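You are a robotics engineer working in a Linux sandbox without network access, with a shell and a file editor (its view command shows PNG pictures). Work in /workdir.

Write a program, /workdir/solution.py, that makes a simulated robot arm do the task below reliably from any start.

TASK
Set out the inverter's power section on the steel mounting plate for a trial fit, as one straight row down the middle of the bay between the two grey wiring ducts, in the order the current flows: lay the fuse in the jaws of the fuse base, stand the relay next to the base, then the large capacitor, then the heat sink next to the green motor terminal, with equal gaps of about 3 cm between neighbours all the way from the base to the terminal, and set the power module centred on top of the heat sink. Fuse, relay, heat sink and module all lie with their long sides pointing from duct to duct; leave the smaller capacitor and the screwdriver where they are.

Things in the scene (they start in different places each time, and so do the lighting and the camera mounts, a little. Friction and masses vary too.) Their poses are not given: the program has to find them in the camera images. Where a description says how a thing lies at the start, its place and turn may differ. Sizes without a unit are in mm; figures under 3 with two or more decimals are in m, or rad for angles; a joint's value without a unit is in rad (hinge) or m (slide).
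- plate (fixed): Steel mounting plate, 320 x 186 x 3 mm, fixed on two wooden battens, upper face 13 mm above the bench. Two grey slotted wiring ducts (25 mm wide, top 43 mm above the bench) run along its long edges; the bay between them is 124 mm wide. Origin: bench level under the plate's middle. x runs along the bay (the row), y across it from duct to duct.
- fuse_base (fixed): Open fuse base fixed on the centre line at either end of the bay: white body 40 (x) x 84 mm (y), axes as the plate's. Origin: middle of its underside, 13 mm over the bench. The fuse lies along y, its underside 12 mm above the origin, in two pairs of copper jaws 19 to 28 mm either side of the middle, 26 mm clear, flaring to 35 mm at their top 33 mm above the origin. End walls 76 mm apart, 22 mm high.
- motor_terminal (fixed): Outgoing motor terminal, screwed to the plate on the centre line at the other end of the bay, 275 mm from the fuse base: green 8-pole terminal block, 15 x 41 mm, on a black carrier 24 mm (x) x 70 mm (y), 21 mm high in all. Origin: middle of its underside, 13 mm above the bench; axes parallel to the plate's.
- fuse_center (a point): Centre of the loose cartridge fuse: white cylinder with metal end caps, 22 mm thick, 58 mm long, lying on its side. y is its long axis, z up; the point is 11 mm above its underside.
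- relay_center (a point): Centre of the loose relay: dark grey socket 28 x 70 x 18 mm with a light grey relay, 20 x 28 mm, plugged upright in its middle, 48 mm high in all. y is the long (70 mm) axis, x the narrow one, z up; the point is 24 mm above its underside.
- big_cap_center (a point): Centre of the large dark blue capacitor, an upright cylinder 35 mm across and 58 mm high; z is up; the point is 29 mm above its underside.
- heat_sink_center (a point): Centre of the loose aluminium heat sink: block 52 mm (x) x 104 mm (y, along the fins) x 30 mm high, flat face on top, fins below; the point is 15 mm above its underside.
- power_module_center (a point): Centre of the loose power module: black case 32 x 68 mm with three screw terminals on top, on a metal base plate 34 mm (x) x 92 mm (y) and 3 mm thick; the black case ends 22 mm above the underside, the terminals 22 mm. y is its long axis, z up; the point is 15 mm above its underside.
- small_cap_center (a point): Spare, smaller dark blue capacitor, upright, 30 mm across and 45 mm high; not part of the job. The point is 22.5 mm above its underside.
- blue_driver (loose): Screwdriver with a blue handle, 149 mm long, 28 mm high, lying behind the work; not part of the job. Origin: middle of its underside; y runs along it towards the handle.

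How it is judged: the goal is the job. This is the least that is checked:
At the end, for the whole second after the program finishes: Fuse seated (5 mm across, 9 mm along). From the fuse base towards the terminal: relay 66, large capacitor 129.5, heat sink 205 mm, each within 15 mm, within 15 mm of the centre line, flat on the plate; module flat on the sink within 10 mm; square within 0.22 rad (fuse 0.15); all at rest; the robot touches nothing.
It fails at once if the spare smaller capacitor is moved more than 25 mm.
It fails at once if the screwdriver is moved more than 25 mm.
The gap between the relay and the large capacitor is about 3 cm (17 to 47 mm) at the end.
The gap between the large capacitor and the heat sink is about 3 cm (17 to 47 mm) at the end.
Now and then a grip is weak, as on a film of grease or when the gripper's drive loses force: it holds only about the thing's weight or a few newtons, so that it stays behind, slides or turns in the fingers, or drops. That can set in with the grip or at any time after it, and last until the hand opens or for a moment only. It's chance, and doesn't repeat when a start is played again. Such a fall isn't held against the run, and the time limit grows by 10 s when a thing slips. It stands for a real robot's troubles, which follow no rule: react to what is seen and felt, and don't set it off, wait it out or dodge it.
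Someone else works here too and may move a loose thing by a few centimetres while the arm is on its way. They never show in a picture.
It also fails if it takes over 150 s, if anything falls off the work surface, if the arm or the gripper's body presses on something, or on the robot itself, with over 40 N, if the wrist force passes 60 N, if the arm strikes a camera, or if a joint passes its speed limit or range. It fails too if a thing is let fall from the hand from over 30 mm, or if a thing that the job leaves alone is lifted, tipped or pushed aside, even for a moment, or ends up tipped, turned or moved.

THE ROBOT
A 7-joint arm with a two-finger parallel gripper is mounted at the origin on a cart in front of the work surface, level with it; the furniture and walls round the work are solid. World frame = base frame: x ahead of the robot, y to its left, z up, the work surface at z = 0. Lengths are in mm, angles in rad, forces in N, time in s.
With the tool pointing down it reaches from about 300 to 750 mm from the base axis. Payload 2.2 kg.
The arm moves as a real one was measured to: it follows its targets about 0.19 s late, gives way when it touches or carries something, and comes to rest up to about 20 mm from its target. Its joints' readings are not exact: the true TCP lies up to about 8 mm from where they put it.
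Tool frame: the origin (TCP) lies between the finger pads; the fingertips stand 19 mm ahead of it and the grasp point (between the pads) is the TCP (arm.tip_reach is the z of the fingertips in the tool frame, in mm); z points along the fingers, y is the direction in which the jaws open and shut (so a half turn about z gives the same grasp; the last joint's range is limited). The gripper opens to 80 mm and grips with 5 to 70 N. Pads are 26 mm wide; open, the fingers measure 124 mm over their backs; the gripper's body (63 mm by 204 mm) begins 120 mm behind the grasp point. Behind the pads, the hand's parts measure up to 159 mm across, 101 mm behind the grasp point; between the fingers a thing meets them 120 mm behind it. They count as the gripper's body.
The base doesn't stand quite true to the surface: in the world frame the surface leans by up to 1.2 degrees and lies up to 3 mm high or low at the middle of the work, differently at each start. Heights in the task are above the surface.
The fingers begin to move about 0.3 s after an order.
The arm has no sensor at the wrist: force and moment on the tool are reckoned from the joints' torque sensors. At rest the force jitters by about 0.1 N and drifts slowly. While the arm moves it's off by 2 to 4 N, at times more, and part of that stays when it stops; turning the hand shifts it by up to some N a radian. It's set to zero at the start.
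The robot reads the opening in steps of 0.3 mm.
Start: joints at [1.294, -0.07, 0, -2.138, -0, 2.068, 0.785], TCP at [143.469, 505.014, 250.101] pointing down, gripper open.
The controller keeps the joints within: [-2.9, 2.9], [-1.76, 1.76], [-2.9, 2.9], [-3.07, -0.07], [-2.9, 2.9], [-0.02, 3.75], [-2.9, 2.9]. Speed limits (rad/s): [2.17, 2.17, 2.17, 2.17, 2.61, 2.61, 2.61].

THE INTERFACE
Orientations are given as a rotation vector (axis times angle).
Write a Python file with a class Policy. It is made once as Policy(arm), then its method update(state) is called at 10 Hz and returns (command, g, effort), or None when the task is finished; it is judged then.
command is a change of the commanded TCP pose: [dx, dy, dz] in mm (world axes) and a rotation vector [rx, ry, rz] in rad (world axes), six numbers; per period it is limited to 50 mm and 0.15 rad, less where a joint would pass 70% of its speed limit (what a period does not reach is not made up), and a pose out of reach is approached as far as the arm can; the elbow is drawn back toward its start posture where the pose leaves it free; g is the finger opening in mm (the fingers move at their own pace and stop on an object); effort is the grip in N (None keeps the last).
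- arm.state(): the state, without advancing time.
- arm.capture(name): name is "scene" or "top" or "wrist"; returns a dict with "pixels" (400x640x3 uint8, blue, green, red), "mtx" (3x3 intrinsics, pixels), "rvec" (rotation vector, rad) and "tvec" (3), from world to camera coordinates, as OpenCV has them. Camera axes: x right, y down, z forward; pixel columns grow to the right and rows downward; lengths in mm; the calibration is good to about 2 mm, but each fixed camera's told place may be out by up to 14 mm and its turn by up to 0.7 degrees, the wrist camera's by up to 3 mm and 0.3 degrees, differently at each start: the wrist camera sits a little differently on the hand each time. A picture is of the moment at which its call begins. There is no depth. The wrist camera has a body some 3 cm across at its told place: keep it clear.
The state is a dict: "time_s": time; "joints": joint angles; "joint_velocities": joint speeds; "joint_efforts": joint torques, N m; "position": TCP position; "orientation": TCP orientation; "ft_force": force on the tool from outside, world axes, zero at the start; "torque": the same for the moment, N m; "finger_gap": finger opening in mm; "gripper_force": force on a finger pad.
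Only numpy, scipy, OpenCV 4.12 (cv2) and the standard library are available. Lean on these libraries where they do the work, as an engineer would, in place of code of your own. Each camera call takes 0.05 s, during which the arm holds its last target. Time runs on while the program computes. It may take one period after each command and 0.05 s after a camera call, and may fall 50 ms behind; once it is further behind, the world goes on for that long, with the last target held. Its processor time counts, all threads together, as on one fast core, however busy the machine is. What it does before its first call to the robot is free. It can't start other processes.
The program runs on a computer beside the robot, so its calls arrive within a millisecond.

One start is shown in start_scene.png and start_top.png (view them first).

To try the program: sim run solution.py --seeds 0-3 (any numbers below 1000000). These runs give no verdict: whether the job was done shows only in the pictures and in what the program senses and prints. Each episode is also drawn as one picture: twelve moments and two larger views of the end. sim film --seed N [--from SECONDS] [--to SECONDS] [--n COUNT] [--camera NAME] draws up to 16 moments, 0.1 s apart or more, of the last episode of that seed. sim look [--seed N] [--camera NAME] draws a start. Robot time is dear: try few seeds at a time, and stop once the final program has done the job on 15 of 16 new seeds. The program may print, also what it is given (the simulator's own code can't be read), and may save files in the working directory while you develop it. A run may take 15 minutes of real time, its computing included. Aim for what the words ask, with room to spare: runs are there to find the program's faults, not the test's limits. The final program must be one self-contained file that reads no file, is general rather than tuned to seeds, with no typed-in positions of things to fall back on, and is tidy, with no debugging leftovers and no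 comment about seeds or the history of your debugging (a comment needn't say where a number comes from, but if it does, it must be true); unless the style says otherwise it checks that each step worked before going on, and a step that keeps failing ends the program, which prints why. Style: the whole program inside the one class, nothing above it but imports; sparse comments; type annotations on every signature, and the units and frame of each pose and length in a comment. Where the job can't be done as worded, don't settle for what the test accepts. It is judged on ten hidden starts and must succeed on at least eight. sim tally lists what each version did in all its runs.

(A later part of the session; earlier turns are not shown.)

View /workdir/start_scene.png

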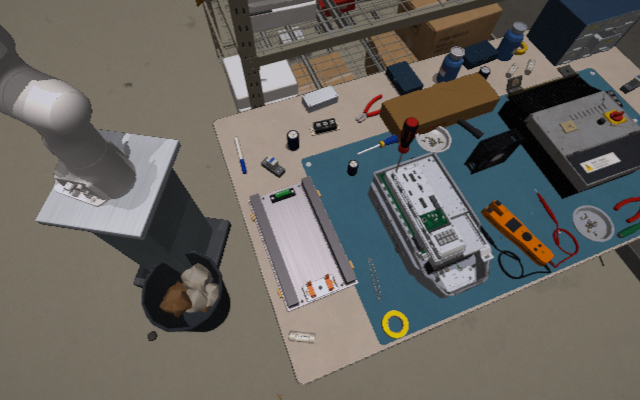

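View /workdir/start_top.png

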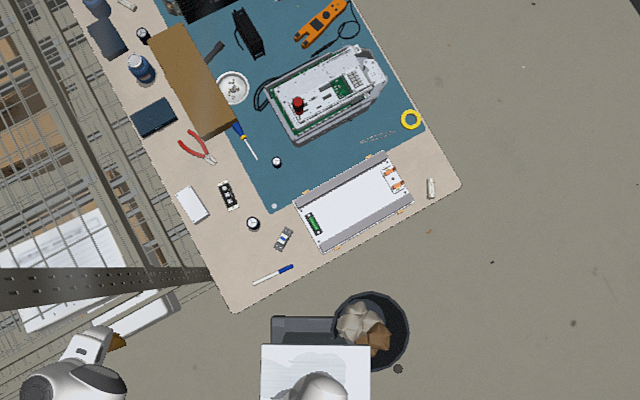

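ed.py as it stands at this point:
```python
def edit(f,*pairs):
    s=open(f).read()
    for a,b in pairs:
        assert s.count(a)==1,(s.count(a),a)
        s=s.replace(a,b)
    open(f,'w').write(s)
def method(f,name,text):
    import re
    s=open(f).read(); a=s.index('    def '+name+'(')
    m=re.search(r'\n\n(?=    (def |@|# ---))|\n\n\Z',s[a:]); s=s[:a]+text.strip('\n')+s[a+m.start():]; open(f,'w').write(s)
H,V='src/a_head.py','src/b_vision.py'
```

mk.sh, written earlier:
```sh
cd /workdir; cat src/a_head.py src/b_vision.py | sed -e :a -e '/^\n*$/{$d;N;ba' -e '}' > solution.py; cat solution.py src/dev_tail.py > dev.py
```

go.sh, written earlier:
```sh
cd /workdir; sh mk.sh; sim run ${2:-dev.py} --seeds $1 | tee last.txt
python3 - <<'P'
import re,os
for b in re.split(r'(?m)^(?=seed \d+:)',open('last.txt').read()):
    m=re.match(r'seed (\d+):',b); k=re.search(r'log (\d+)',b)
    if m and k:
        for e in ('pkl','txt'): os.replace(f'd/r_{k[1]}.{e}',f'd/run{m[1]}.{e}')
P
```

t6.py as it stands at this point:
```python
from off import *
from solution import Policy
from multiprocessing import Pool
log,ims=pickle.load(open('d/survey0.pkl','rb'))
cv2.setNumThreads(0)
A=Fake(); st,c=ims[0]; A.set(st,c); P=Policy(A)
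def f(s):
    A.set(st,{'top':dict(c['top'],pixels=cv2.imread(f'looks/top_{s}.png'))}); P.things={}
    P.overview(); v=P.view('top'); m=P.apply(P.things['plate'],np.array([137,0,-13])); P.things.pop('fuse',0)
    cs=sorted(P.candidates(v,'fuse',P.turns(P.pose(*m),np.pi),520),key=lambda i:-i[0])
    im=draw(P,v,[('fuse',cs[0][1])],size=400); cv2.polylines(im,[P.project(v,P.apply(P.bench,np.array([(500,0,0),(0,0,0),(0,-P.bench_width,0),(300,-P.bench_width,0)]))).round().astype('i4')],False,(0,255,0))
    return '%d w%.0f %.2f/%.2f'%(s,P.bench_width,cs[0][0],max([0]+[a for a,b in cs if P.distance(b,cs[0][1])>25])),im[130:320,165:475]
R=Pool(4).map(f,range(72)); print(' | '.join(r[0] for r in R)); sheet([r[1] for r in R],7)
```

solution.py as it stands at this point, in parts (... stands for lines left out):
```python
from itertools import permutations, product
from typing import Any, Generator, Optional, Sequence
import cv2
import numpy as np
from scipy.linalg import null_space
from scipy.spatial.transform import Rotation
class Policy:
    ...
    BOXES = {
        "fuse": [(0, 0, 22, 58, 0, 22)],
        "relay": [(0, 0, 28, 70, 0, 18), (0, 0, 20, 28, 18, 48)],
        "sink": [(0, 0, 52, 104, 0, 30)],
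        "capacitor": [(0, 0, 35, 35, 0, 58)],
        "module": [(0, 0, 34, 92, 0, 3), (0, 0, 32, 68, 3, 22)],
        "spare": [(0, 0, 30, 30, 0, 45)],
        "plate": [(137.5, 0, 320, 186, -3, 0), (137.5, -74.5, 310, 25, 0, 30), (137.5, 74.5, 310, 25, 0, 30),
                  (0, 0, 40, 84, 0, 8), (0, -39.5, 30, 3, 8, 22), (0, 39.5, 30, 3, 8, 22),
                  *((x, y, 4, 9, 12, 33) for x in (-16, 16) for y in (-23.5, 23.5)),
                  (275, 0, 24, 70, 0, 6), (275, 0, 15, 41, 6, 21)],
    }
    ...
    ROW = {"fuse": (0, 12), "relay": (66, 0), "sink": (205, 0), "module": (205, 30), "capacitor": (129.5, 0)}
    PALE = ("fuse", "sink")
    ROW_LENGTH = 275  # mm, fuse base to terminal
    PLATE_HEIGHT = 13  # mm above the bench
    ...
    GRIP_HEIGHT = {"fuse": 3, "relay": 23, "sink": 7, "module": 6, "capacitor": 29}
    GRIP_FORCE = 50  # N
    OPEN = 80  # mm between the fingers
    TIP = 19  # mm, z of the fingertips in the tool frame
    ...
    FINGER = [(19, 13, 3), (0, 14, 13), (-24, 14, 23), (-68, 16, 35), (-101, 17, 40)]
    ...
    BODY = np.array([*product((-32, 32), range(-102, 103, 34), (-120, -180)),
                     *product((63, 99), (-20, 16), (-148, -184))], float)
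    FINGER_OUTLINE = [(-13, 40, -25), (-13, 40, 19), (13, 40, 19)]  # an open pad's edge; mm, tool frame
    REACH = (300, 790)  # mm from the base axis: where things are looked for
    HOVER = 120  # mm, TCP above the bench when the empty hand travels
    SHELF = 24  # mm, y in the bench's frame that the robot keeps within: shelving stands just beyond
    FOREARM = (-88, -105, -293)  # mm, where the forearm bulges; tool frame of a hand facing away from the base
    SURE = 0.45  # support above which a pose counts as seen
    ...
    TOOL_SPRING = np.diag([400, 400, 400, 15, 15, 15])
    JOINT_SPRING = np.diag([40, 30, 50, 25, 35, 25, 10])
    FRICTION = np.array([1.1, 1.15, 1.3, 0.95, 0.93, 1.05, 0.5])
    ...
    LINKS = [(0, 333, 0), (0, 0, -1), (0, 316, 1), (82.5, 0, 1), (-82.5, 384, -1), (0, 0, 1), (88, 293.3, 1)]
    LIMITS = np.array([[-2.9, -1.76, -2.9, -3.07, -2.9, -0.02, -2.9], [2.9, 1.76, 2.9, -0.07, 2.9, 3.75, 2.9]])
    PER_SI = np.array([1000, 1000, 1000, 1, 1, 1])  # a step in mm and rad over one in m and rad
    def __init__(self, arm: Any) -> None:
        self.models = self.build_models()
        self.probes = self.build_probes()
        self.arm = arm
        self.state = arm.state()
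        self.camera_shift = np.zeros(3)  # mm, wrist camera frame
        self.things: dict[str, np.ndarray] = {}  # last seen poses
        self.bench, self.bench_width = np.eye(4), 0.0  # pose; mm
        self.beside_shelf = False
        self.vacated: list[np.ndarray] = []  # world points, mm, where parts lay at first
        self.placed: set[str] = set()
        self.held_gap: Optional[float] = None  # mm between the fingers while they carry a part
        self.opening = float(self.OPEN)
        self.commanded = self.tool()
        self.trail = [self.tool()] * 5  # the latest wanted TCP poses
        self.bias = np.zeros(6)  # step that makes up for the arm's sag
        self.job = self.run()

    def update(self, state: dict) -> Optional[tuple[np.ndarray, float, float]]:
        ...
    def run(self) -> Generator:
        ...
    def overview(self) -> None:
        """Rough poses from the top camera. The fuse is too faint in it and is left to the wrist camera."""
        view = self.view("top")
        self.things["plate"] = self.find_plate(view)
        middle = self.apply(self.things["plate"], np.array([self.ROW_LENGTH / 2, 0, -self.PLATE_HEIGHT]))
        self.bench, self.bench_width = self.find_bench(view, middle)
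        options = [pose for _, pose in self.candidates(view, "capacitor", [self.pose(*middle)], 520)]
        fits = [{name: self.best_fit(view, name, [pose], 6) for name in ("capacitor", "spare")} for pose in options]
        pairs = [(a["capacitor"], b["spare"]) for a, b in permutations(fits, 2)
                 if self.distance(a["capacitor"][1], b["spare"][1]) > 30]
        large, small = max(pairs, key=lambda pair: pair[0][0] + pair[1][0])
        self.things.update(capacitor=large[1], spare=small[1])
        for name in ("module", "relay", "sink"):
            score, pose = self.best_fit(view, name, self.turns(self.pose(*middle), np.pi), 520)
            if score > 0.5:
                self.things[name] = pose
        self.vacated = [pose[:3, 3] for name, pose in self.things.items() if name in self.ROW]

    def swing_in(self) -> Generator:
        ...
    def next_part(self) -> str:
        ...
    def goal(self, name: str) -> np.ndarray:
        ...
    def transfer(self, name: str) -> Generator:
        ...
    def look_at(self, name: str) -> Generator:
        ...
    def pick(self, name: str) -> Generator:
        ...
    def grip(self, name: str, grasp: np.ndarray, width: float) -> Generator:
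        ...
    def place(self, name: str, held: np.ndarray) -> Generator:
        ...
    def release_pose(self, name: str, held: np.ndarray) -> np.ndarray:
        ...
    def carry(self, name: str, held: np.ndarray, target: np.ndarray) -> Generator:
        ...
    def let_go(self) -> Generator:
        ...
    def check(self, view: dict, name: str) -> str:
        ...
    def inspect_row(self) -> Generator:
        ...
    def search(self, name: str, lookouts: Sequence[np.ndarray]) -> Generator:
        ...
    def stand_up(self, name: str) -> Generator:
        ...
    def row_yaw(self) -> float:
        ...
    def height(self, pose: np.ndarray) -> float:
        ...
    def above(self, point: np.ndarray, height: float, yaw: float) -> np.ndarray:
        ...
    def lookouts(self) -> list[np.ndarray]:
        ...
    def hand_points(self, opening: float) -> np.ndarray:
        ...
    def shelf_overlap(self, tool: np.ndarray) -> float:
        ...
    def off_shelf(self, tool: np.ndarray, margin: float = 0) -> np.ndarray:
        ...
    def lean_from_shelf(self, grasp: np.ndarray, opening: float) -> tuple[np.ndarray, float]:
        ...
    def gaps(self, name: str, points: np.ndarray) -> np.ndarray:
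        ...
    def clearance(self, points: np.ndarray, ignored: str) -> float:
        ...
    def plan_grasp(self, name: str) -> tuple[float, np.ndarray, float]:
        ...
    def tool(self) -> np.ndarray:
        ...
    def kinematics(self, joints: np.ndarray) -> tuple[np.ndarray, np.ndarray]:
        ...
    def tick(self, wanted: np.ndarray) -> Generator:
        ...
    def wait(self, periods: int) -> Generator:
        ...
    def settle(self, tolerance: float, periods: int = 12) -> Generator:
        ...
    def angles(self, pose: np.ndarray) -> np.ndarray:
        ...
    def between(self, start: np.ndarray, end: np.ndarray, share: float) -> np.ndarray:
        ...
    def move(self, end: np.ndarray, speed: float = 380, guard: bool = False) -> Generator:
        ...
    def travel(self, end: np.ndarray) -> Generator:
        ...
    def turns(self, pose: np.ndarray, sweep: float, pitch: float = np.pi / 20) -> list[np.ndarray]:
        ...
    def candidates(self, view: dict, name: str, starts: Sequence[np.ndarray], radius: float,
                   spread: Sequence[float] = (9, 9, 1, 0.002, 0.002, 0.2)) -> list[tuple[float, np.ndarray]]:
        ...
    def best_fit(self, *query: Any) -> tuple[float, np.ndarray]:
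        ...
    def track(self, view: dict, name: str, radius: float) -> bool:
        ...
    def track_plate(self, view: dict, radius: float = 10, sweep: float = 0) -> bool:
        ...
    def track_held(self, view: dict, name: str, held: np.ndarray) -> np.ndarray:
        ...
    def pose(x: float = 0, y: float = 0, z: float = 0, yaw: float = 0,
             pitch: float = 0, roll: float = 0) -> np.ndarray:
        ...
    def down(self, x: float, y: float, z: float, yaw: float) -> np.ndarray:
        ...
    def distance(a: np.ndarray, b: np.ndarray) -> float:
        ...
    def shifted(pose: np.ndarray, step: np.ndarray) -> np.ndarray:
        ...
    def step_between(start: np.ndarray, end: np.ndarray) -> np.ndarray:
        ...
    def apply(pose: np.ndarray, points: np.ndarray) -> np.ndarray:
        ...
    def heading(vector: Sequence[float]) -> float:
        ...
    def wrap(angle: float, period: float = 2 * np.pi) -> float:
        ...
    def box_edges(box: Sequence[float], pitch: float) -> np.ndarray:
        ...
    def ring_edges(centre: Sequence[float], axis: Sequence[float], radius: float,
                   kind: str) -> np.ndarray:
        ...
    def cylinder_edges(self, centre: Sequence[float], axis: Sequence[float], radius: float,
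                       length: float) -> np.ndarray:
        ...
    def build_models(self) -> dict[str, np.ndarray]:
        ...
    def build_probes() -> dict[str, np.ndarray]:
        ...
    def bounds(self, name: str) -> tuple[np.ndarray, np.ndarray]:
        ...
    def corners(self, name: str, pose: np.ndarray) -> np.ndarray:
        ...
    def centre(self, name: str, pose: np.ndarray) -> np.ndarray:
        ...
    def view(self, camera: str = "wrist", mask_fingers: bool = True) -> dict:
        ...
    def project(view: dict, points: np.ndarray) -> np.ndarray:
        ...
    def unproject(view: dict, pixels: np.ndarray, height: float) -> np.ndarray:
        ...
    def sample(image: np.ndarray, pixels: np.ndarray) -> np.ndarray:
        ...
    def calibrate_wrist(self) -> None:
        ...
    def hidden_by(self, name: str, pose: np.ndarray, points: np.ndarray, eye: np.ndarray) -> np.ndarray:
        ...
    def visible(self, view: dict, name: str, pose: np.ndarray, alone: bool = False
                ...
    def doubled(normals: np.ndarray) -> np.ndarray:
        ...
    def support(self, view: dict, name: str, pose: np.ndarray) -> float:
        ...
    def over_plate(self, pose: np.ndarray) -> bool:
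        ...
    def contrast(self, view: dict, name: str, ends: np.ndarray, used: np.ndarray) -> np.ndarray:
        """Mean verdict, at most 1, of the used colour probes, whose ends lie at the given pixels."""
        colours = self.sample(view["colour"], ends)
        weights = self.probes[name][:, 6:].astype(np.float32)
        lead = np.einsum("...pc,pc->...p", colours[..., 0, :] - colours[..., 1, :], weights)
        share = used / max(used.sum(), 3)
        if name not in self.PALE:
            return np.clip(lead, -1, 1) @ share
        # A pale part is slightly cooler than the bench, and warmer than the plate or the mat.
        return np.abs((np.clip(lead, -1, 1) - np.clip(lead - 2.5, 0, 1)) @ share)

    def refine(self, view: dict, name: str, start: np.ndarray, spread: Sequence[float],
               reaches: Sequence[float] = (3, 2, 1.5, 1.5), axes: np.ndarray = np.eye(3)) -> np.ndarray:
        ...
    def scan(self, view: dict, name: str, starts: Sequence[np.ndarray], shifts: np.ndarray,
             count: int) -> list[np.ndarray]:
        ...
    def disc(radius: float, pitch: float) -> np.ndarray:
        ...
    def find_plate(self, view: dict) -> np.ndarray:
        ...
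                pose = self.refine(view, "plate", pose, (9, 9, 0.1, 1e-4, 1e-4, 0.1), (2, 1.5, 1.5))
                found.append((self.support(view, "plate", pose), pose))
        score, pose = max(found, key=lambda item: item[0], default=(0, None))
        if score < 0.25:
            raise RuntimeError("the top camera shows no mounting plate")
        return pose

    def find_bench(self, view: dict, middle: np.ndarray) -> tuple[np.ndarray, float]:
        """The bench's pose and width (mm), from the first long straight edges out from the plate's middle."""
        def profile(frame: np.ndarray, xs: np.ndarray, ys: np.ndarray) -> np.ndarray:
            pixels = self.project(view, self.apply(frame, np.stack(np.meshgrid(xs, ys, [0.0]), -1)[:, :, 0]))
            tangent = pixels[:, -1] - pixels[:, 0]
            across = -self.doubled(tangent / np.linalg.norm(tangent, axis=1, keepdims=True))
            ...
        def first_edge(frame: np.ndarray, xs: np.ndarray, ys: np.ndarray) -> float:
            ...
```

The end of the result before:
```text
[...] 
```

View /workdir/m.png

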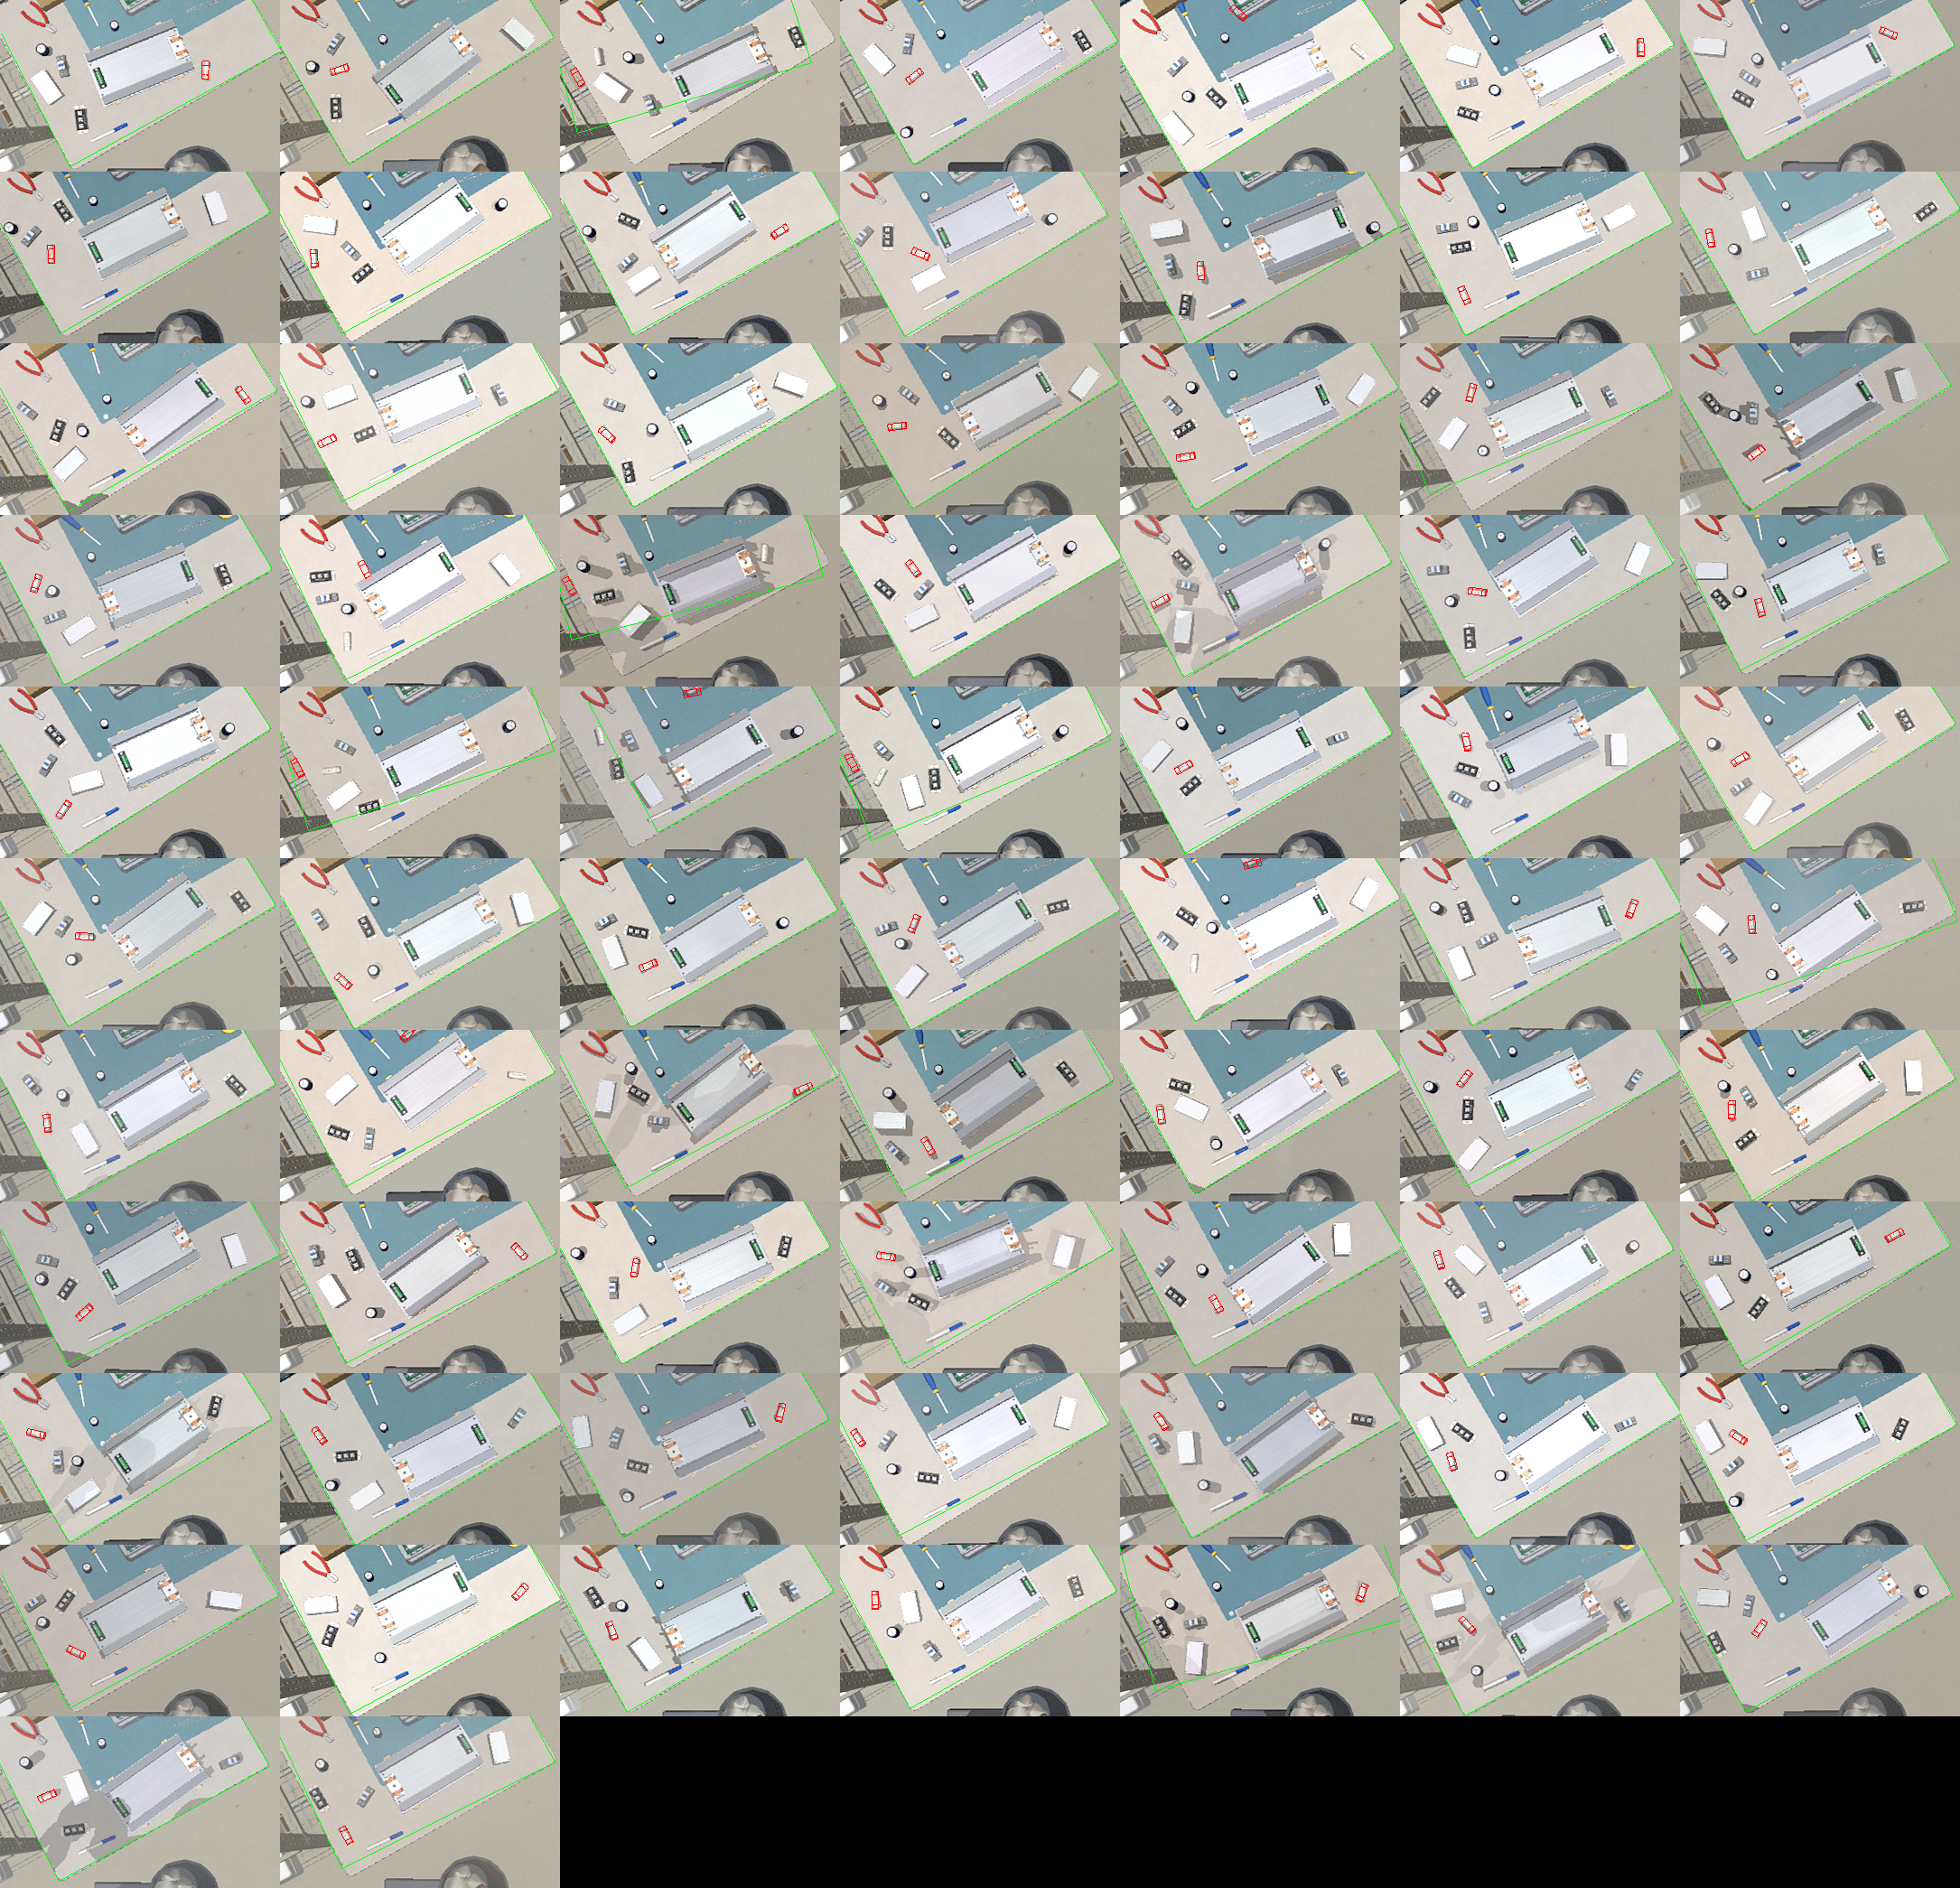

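```bash
cd /workdir; python3 - <<'E'
from ed import *
method(V,'find_bench','''
    def find_bench(self, view: dict, middle: np.ndarray) -> np.ndarray:
        """The bench's pose: the rectangle round the plate's middle that is lighter than what lies outside it."""
        tone = view["colour"][..., 0] + view["colour"][..., 2]

        def edge(frame: np.ndarray, xs: np.ndarray, ys: np.ndarray) -> tuple[float, float]:
            points = self.apply(frame, np.stack(np.meshgrid(xs, ys, [0.0]), -1)[:, :, 0])
            strip = self.sample(tone, self.project(view, points))
            drop = np.clip(strip[:-4] - strip[4:], -0.3, 0.3)
            evenness = drop.mean(1) - 0.5 * drop.std(1)
            return evenness.max(), ys[2 + evenness.argmax()]

        options = []
        for frame in self.turns(self.pose(*middle, self.row_yaw()), 0.7, 0.008):
            depth = np.linspace(-90, 90, 40)
            right_score, right = edge(frame, depth, -np.arange(230.0, 450, 2))
            left_score, left = edge(frame, depth, right + self.BENCH_WIDTH + np.arange(-24, 25, 2))
            beside = np.r_[np.arange(right + 15, -180, 5), np.arange(180, left - 15, 5)]
            front_score, front = edge(frame @ self.pose(yaw=np.pi / 2), beside, np.arange(80.0, 240, 2))
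            options.append((left_score + right_score + front_score, frame @ self.pose(-front, left)))
        return max(options, key=lambda option: option[0])[1]
''')
edit(H,('self.bench, self.bench_width = np.eye(4), 0.0  # pose; mm','self.bench = np.eye(4)'),('self.bench, self.bench_width = self.find','self.bench = self.find'),('self.bench_width','self.BENCH_WIDTH'),
('    SHELF =','    BENCH_WIDTH = 790  # mm\n    SHELF ='),
('''"""Rough poses from the top camera. The fuse is too faint in it and is left to the wrist camera."""''','''"""Rough poses from the top camera. What it shows too faintly is left to the wrist camera."""'''),
('for name in ("module", "relay", "sink"):','for name in ("module", "relay", "sink", "fuse"):'),('if score > 0.5:','if score > (0.45 if name == "fuse" else 0.5):'))
E
sh mk.sh; sed -i "s/P.bench_width/P.BENCH_WIDTH/g; s/P.things.pop('fuse',0)/k=len(P.things); P.things.pop('fuse',0)/; s/%(s,P.BENCH_WIDTH/%(s,k/" t6.py; OMP_NUM_THREADS=1 python3 t6.py
```

View /workdir/m.png

```text
0 w7 0.50/0.34 | 1 w7 0.55/0.37 | 2 w7 0.52/0.41 | 3 w7 0.54/0.34 | 4 w6 0.38/0.31 | 5 w5 0.41/0.35 | 6 w7 0.52/0.36 | 7 w7 0.55/0.00 | 8 w5 0.41/0.37 | 9 w7 0.47/0.37 | 10 w7 0.53/0.42 | 11 w7 0.51/0.37 | 12 w7 0.54/0.40 | 13 w7 0.56/0.36 | 14 w7 0.55/0.38 | 15 w6 0.41/0.34 | 16 w7 0.53/0.36 | 17 w7 0.56/0.40 | 18 w7 0.54/0.36 | 19 w7 0.54/0.41 | 20 w7 0.54/0.37 | 21 w6 0.51/0.33 | 22 w6 0.36/0.34 | 23 w7 0.53/0.16 | 24 w6 0.40/0.36 | 25 w7 0.49/0.41 | 26 w7 0.57/0.35 | 27 w7 0.56/0.29 | 28 w7 0.58/0.36 | 29 w7 0.52/0.35 | 30 w7 0.60/0.36 | 31 w7 0.47/0.38 | 32 w7 0.57/0.39 | 33 w7 0.56/0.42 | 34 w7 0.49/0.35 | 35 w7 0.51/0.43 | 36 w7 0.45/0.36 | 37 w7 0.54/0.41 | 38 w7 0.49/0.33 | 39 w6 0.40/0.39 | 40 w7 0.59/0.36 | 41 w7 0.58/0.40 | 42 w7 0.50/0.37 | 43 w5 0.39/0.34 | 44 w7 0.54/0.37 | 45 w7 0.59/0.33 | 46 w7 0.47/0.40 | 47 w7 0.54/0.36 | 48 w7 0.53/0.30 | 49 w7 0.54/0.37 | 50 w7 0.50/0.38 | 51 w6 0.42/0.37 | 52 w7 0.58/0.57 | 53 w7 0.52/0.40 | 54 w7 0.53/0.40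 | 55 w7 0.58/0.34 | 56 w7 0.60/0.34 | 57 w7 0.60/0.39 | 58 w7 0.56/0.35 | 59 w7 0.57/0.38 | 60 w7 0.50/0.38 | 61 w7 0.60/0.40 | 62 w7 0.53/0.39 | 63 w7 0.56/0.52 | 64 w7 0.47/0.38 | 65 w7 0.52/0.40 | 66 w7 0.53/0.36 | 67 w7 0.54/0.29 | 68 w7 0.57/0.38 | 69 w7 0.47/0.40 | 70 w7 0.56/0.41 | 71 w7 0.55/0.38
```

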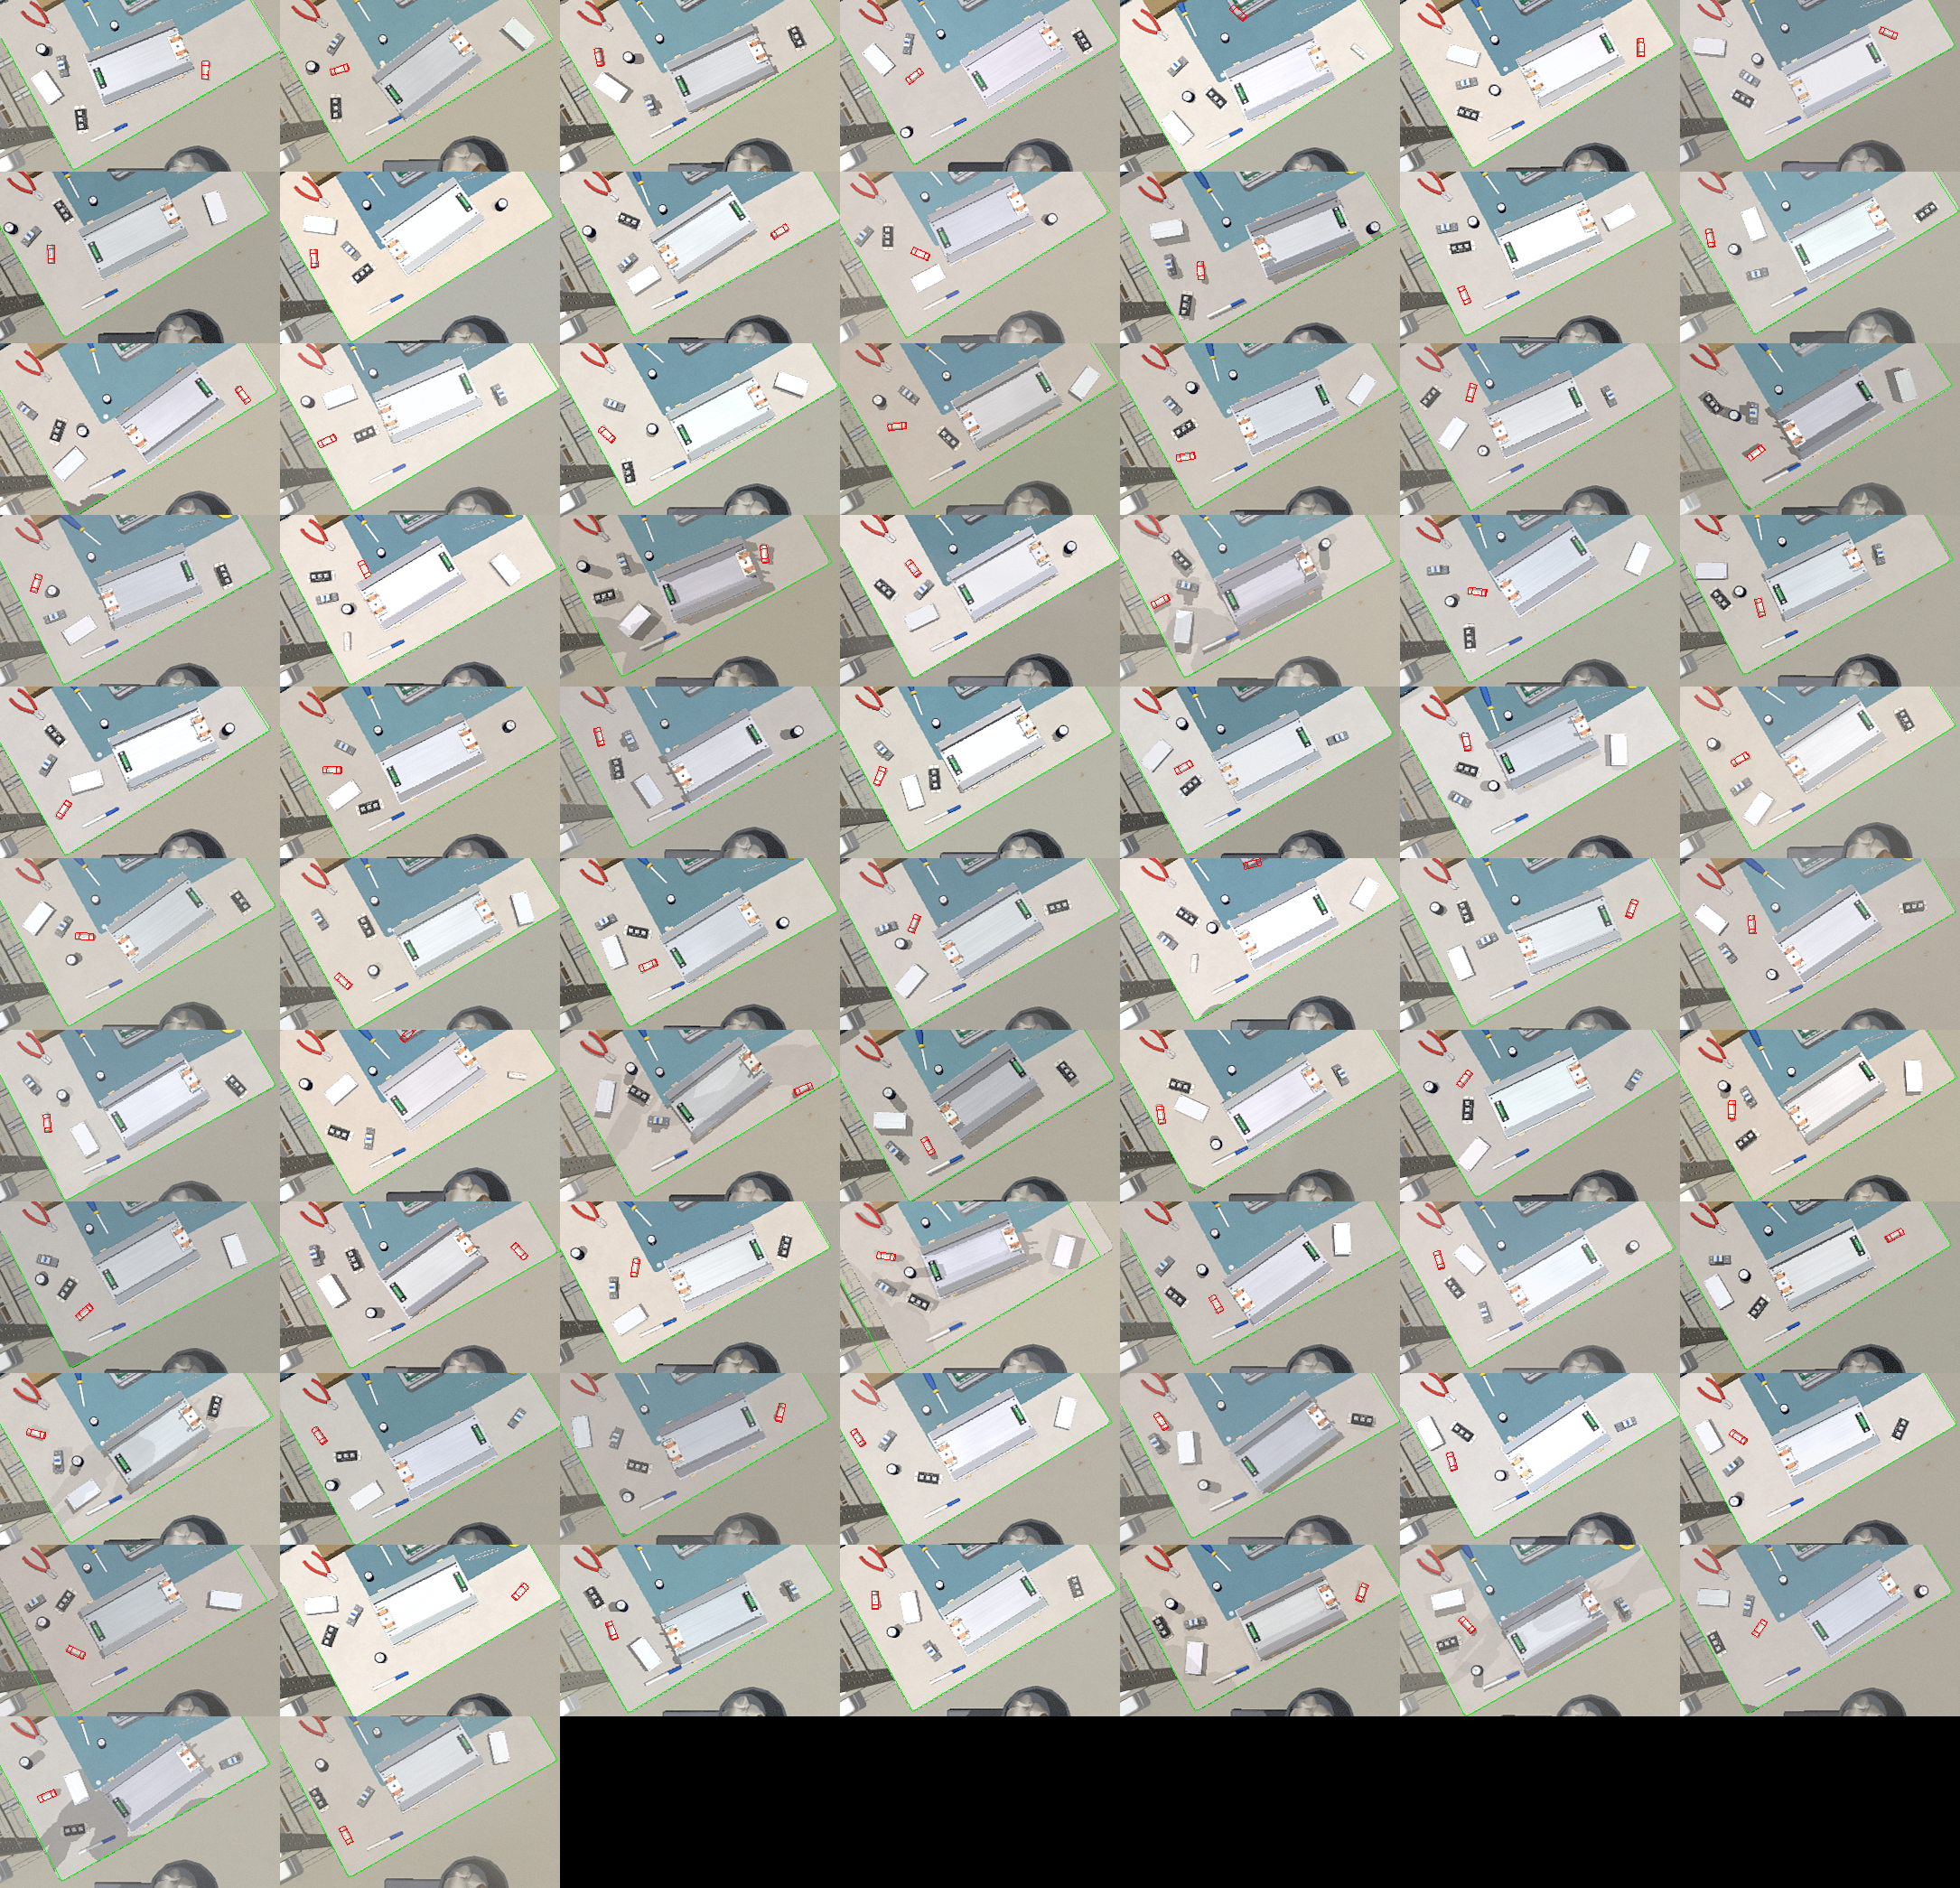

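```bash
cd /workdir; python3 - <<'E'
from ed import *
edit(V,('np.arange(230.0, 450, 2)','np.arange(220.0, 540, 2)'),('lead - 2.5','lead - 4.5'))
E
sh mk.sh; OMP_NUM_THREADS=1 python3 t6.py; sh go.sh 0-1; grep -v ' v1 ' d/run0.txt
```

```text
0 w7 0.50/0.34 | 1 w7 0.55/0.37 | 2 w7 0.55/0.41 | 3 w7 0.54/0.34 | 4 w7 0.58/0.38 | 5 w7 0.52/0.32 | 6 w7 0.55/0.36 | 7 w7 0.57/0.00 | 8 w6 0.49/0.37 | 9 w7 0.59/0.37 | 10 w7 0.53/0.42 | 11 w7 0.51/0.37 | 12 w7 0.54/0.40 | 13 w7 0.56/0.36 | 14 w7 0.55/0.38 | 15 w7 0.55/0.34 | 16 w7 0.59/0.36 | 17 w7 0.60/0.40 | 18 w7 0.54/0.36 | 19 w7 0.54/0.41 | 20 w7 0.54/0.37 | 21 w6 0.51/0.46 | 22 w7 0.46/0.00 | 23 w7 0.53/0.16 | 24 w7 0.59/0.36 | 25 w7 0.49/0.41 | 26 w7 0.57/0.35 | 27 w7 0.56/0.29 | 28 w7 0.58/0.36 | 29 w7 0.52/0.35 | 30 w7 0.60/0.36 | 31 w7 0.48/0.38 | 32 w7 0.57/0.39 | 33 w7 0.56/0.42 | 34 w7 0.55/0.35 | 35 w7 0.54/0.43 | 36 w7 0.57/0.36 | 37 w7 0.54/0.41 | 38 w7 0.56/0.33 | 39 w7 0.53/0.40 | 40 w7 0.59/0.36 | 41 w7 0.58/0.40 | 42 w7 0.50/0.35 | 43 w7 0.49/0.35 | 44 w7 0.54/0.37 | 45 w7 0.59/0.33 | 46 w7 0.55/0.40 | 47 w7 0.54/0.36 | 48 w7 0.57/0.30 | 49 w7 0.54/0.37 | 50 w7 0.50/0.38 | 51 w7 0.51/0.37 | 52 w7 0.58/0.57 | 53 w7 0.52/0.40 | 54 w7 0.59/0.40 | 55 w7 0.58/0.34 | 56 w7 0.60/0.34 | 57 w7 0.60/0.38 | 58 w7 0.56/0.35 | 59 w7 0.61/0.38 | 60 w7 0.50/0.38 | 61 w7 0.60/0.40 | 62 w7 0.60/0.39 | 63 w7 0.56/0.38 | 64 w7 0.60/0.38 | 65 w7 0.52/0.40 | 66 w7 0.60/0.36 | 67 w7 0.57/0.28 | 68 w7 0.57/0.38 | 69 w7 0.47/0.40 | 70 w7 0.56/0.41 | 71 w7 0.55/0.38
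seed 0: stopped at 55.78 s: the force at the wrist passed 60 N (55.78 s, 2.22 s of it while the program computed)
  peaks (forces smoothed over 0.04 s; joint_speed as a share of its limit): {'wrist_N': 60.6, 'joint_speed': 0.73}
  printed:
    log 387989
    27 s, sink: slipped out of the fingers.
    44 s, sink: caught on something above its place.
seed 1: ran (92.31 s, 2.36 s of it while the program computed)
  peaks (forces smoothed over 0.04 s; joint_speed as a share of its limit): {'wrist_N': 7.78, 'joint_speed': 0.51}
  printed:
    log 426938
    79 s, out of place: module +1.6 +13.5 mm +0.01 rad.
    Off the goal, along and across the row: fuse +0.1 -0.5 mm +0.00 rad, relay -0.5 -0.9 mm +0.01 rad, sink -1.1 -2.0 mm -0.00 rad, module +1.6 +13.5 mm +0.01 rad, capacitor -0.8 -1.4 mm +0.00 rad
    Off the goal, along and across the row: fuse +0.3 -0.1 mm -0.00 rad, relay -0.3 -0.9 mm +0.01 rad, sink -1.0 -1.9 mm +0.00 rad, module -1.3 -1.6 mm -0.00 rad, capacitor -0.5 -1.2 mm +0.00 rad
    Done: all five parts are seen in place.
    log 426938
seed 0 drawn, picture: /workdir/pics/film_6_0.png
seed 1 drawn, picture: /workdir/pics/film_6_1.png
2 run
5.2 v2 plate True 0.75 [643.2, -89.5, 19.5] [1.971, -0.005, -0.002]
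5.2 v2 fit capacitor 12 0.94 [625.0, 351.1, 9.4] [-0.076, 0.0, 0.005] d [-0.1, -2.8, 0.6] h 0.7
5.2 v2 fit fuse 12 0.40 [564.0, -178.4, 5.9] [1.513, -0.005, 0.001] d [3.3, 11.2, -0.1] h -0.2
5.2 v2 fit module 12 0.80 [400.6, 222.7, 8.5] [-1.433, 0.006, 0.001] d [1.3, 2.1, 0.3] h 0.3
5.2 v2 fit relay 12 0.80 [573.8, 287.8, 8.7] [1.809, -0.005, -0.001] d [0.9, -0.0, 0.3] h 0.3
5.2 v2 fit sink 12 0.86 [503.6, 335.9, 7.5] [-0.937, 0.004, 0.003] d [0.9, -2.8, -1.1] h -1.1
5.2 v2 fit spare 12 0.91 [709.8, 115.5, 6.7] [-0.117, -0.0, 0.005] d [1.4, -4.4, -0.8] h -0.8
6.7 v3 fit relay 12 0.60 [572.8, 287.2, 8.2] [1.812, -0.005, -0.001] d [-1.0, -0.6, -0.5] h -0.2
6.7 v3 fit relay 70 0.60 [572.8, 287.2, 8.2] [1.812, -0.005, -0.001] d [-1.0, -0.6, -0.5] h -0.2
6.7 v3 fit capacitor 12 0.94 [623.7, 350.1, 10.2] [-0.12, -0.002, 0.006] d [-1.3, -1.1, 0.8] h 1.5
6.7 v3 fit sink 12 0.77 [502.2, 335.2, 8.0] [-0.93, 0.004, 0.005] d [-1.4, -0.7, 0.5] h -0.7
8.1 v4 fit relay 12 0.65 [572.5, 287.3, 8.1] [1.808, -0.004, -0.0] d [-0.3, 0.1, -0.1] h -0.3
8.1 v4 fit relay 60 0.65 [572.5, 287.3, 8.1] [1.808, -0.004, -0.0] d [-0.3, 0.1, -0.1] h -0.3
9.5 v4 GRIP relay open 42 room 22.0
11.5 v4 gripped 18.9 49.99773323535919 [0.42, 0.58, -0.44, 0.0, -0.0, 0.0] [ 2.1 -2.4 -0.2]
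14.1 v5 held relay 0.68 [-1.3, -0.1, 41.7] [-1.571, 0.0, -3.138] was [-0.6, 0.0, 41.6] [-1.571, 0.0, -3.14]
14.1 v5 plate True 0.63 [640.3, -93.1, 18.5] [1.971, -0.004, -0.002]
15.9 v6 held relay 0.72 [-1.4, -0.1, 41.8] [-1.571, 0.0, -3.137] was [-1.3, -0.1, 41.7] [-1.571, 0.0, -3.138]
15.9 v6 plate True 0.61 [640.1, -92.6, 18.5] [1.972, -0.004, -0.002]
17.1 v7 held relay 0.67 [-1.6, -0.1, 41.9] [-1.571, 0.0, -3.135] was [-1.4, -0.1, 41.8] [-1.571, 0.0, -3.137]
17.1 v7 LETGO [-0.7, 0.41, 0.23, -0.0, 0.0, 0.0] [ 3.  -2.5 -0.8]
19.2 v8 plate True 0.65 [640.2, -93.5, 18.4] [1.971, -0.004, -0.003]
19.2 v8 fit relay 14 0.81 [614.6, -32.6, 18.6] [1.968, -0.003, -0.002] d [0.1, 0.1, -0.1] h 12.9
21.2 v9 fit sink 12 0.85 [502.7, 335.6, 7.8] [-0.936, 0.004, 0.005] d [0.5, 0.4, -0.2] h 0.4
21.2 v9 fit capacitor 12 0.94 [624.3, 351.1, 9.3] [-0.188, -0.003, 0.008] d [0.6, 1.1, -0.9] h 1.7
21.2 v9 fit module 12 0.74 [399.2, 221.9, 6.3] [-1.43, 0.006, 0.001] d [-1.4, -0.8, -2.2] h -0.5
23.1 v10 fit sink 12 0.86 [502.1, 335.4, 7.7] [-0.935, 0.007, 0.006] d [-0.6, -0.2, -0.1] h 0.4
24.4 v10 GRIP sink open 74 room 77.3
26.3 v10 gripped 50.652 48.966753168569994 [-0.49, -0.4, 0.77, -0.0, 0.0, -0.0] [ 1.2 -1.5  0.8]
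26.9 v10 LETGO [3.37, 1.5, -25.66, 0.0, -0.01, 0.0] [ 1.2 -2.4 -1.8]
29.8 v11 plate True 0.69 [643.4, -89.1, 19.7] [1.971, -0.004, -0.003]
29.8 v11 fit sink 198 0.89 [495.2, 351.5, 7.2] [-0.93, 0.005, 0.0] d [-5.7, 24.0, -1.3] h -1.5
29.8 v11 fit sink 198 0.78 [494.5, 350.8, 16.2] [-0.936, 0.008, -0.017] d [-6.4, 23.3, -5.3] h 7.5
31.4 v12 fit sink 12 0.85 [494.4, 351.1, 7.8] [-0.931, 0.005, 0.001] d [-0.8, -0.4, 0.6] h -0.8
31.4 v12 fit capacitor 12 0.93 [624.4, 351.4, 9.7] [-0.229, -0.003, 0.01] d [0.1, 0.2, 0.4] h 0.9
33.3 v13 fit sink 12 0.86 [493.8, 350.2, 7.8] [-0.927, 0.004, 0.003] d [-0.6, -0.9, -0.1] h -0.9
34.7 v13 GRIP sink open 74 room 75.5
36.7 v13 gripped 47.124 48.70813443194493 [1.84, 0.62, 1.04, 0.0, -0.0, -0.0] [ 0.3 -2.1 -1.1]
39.0 v14 held sink 0.44 [8.2, -0.1, 26.7] [-1.571, -0.0, -2.927] was [-2.9, 0.0, 35.7] [-1.571, 0.0, -3.104]
39.0 v14 plate True 0.70 [641.6, -91.5, 19.0] [1.972, -0.005, -0.003]
40.9 v15 held sink 0.59 [-12.7, -0.1, 35.3] [-1.569, -0.0, -2.467] was [8.2, -0.1, 26.7] [-1.571, -0.0, -2.927]
40.9 v15 plate True 0.71 [641.2, -90.6, 18.6] [1.974, -0.006, -0.004]
43.8 v16 held sink 0.54 [-13.8, -0.4, 35.3] [-1.57, -0.0, -2.467] was [-12.7, -0.1, 35.3] [-1.569, -0.0, -2.467]
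44.2 v17 held sink 0.60 [-13.7, -0.9, 35.3] [-1.572, -0.0, -2.466] was [-13.8, -0.4, 35.3] [-1.57, -0.0, -2.467]
44.2 v17 plate True 0.70 [640.5, -90.4, 19.1] [1.974, -0.006, -0.004]
45.7 v18 held sink 0.61 [-13.7, -1.0, 35.3] [-1.573, -0.0, -2.466] was [-13.7, -0.9, 35.3] [-1.572, -0.0, -2.466]
45.7 v18 plate True 0.68 [640.5, -89.7, 19.0] [1.975, -0.007, -0.005]
```

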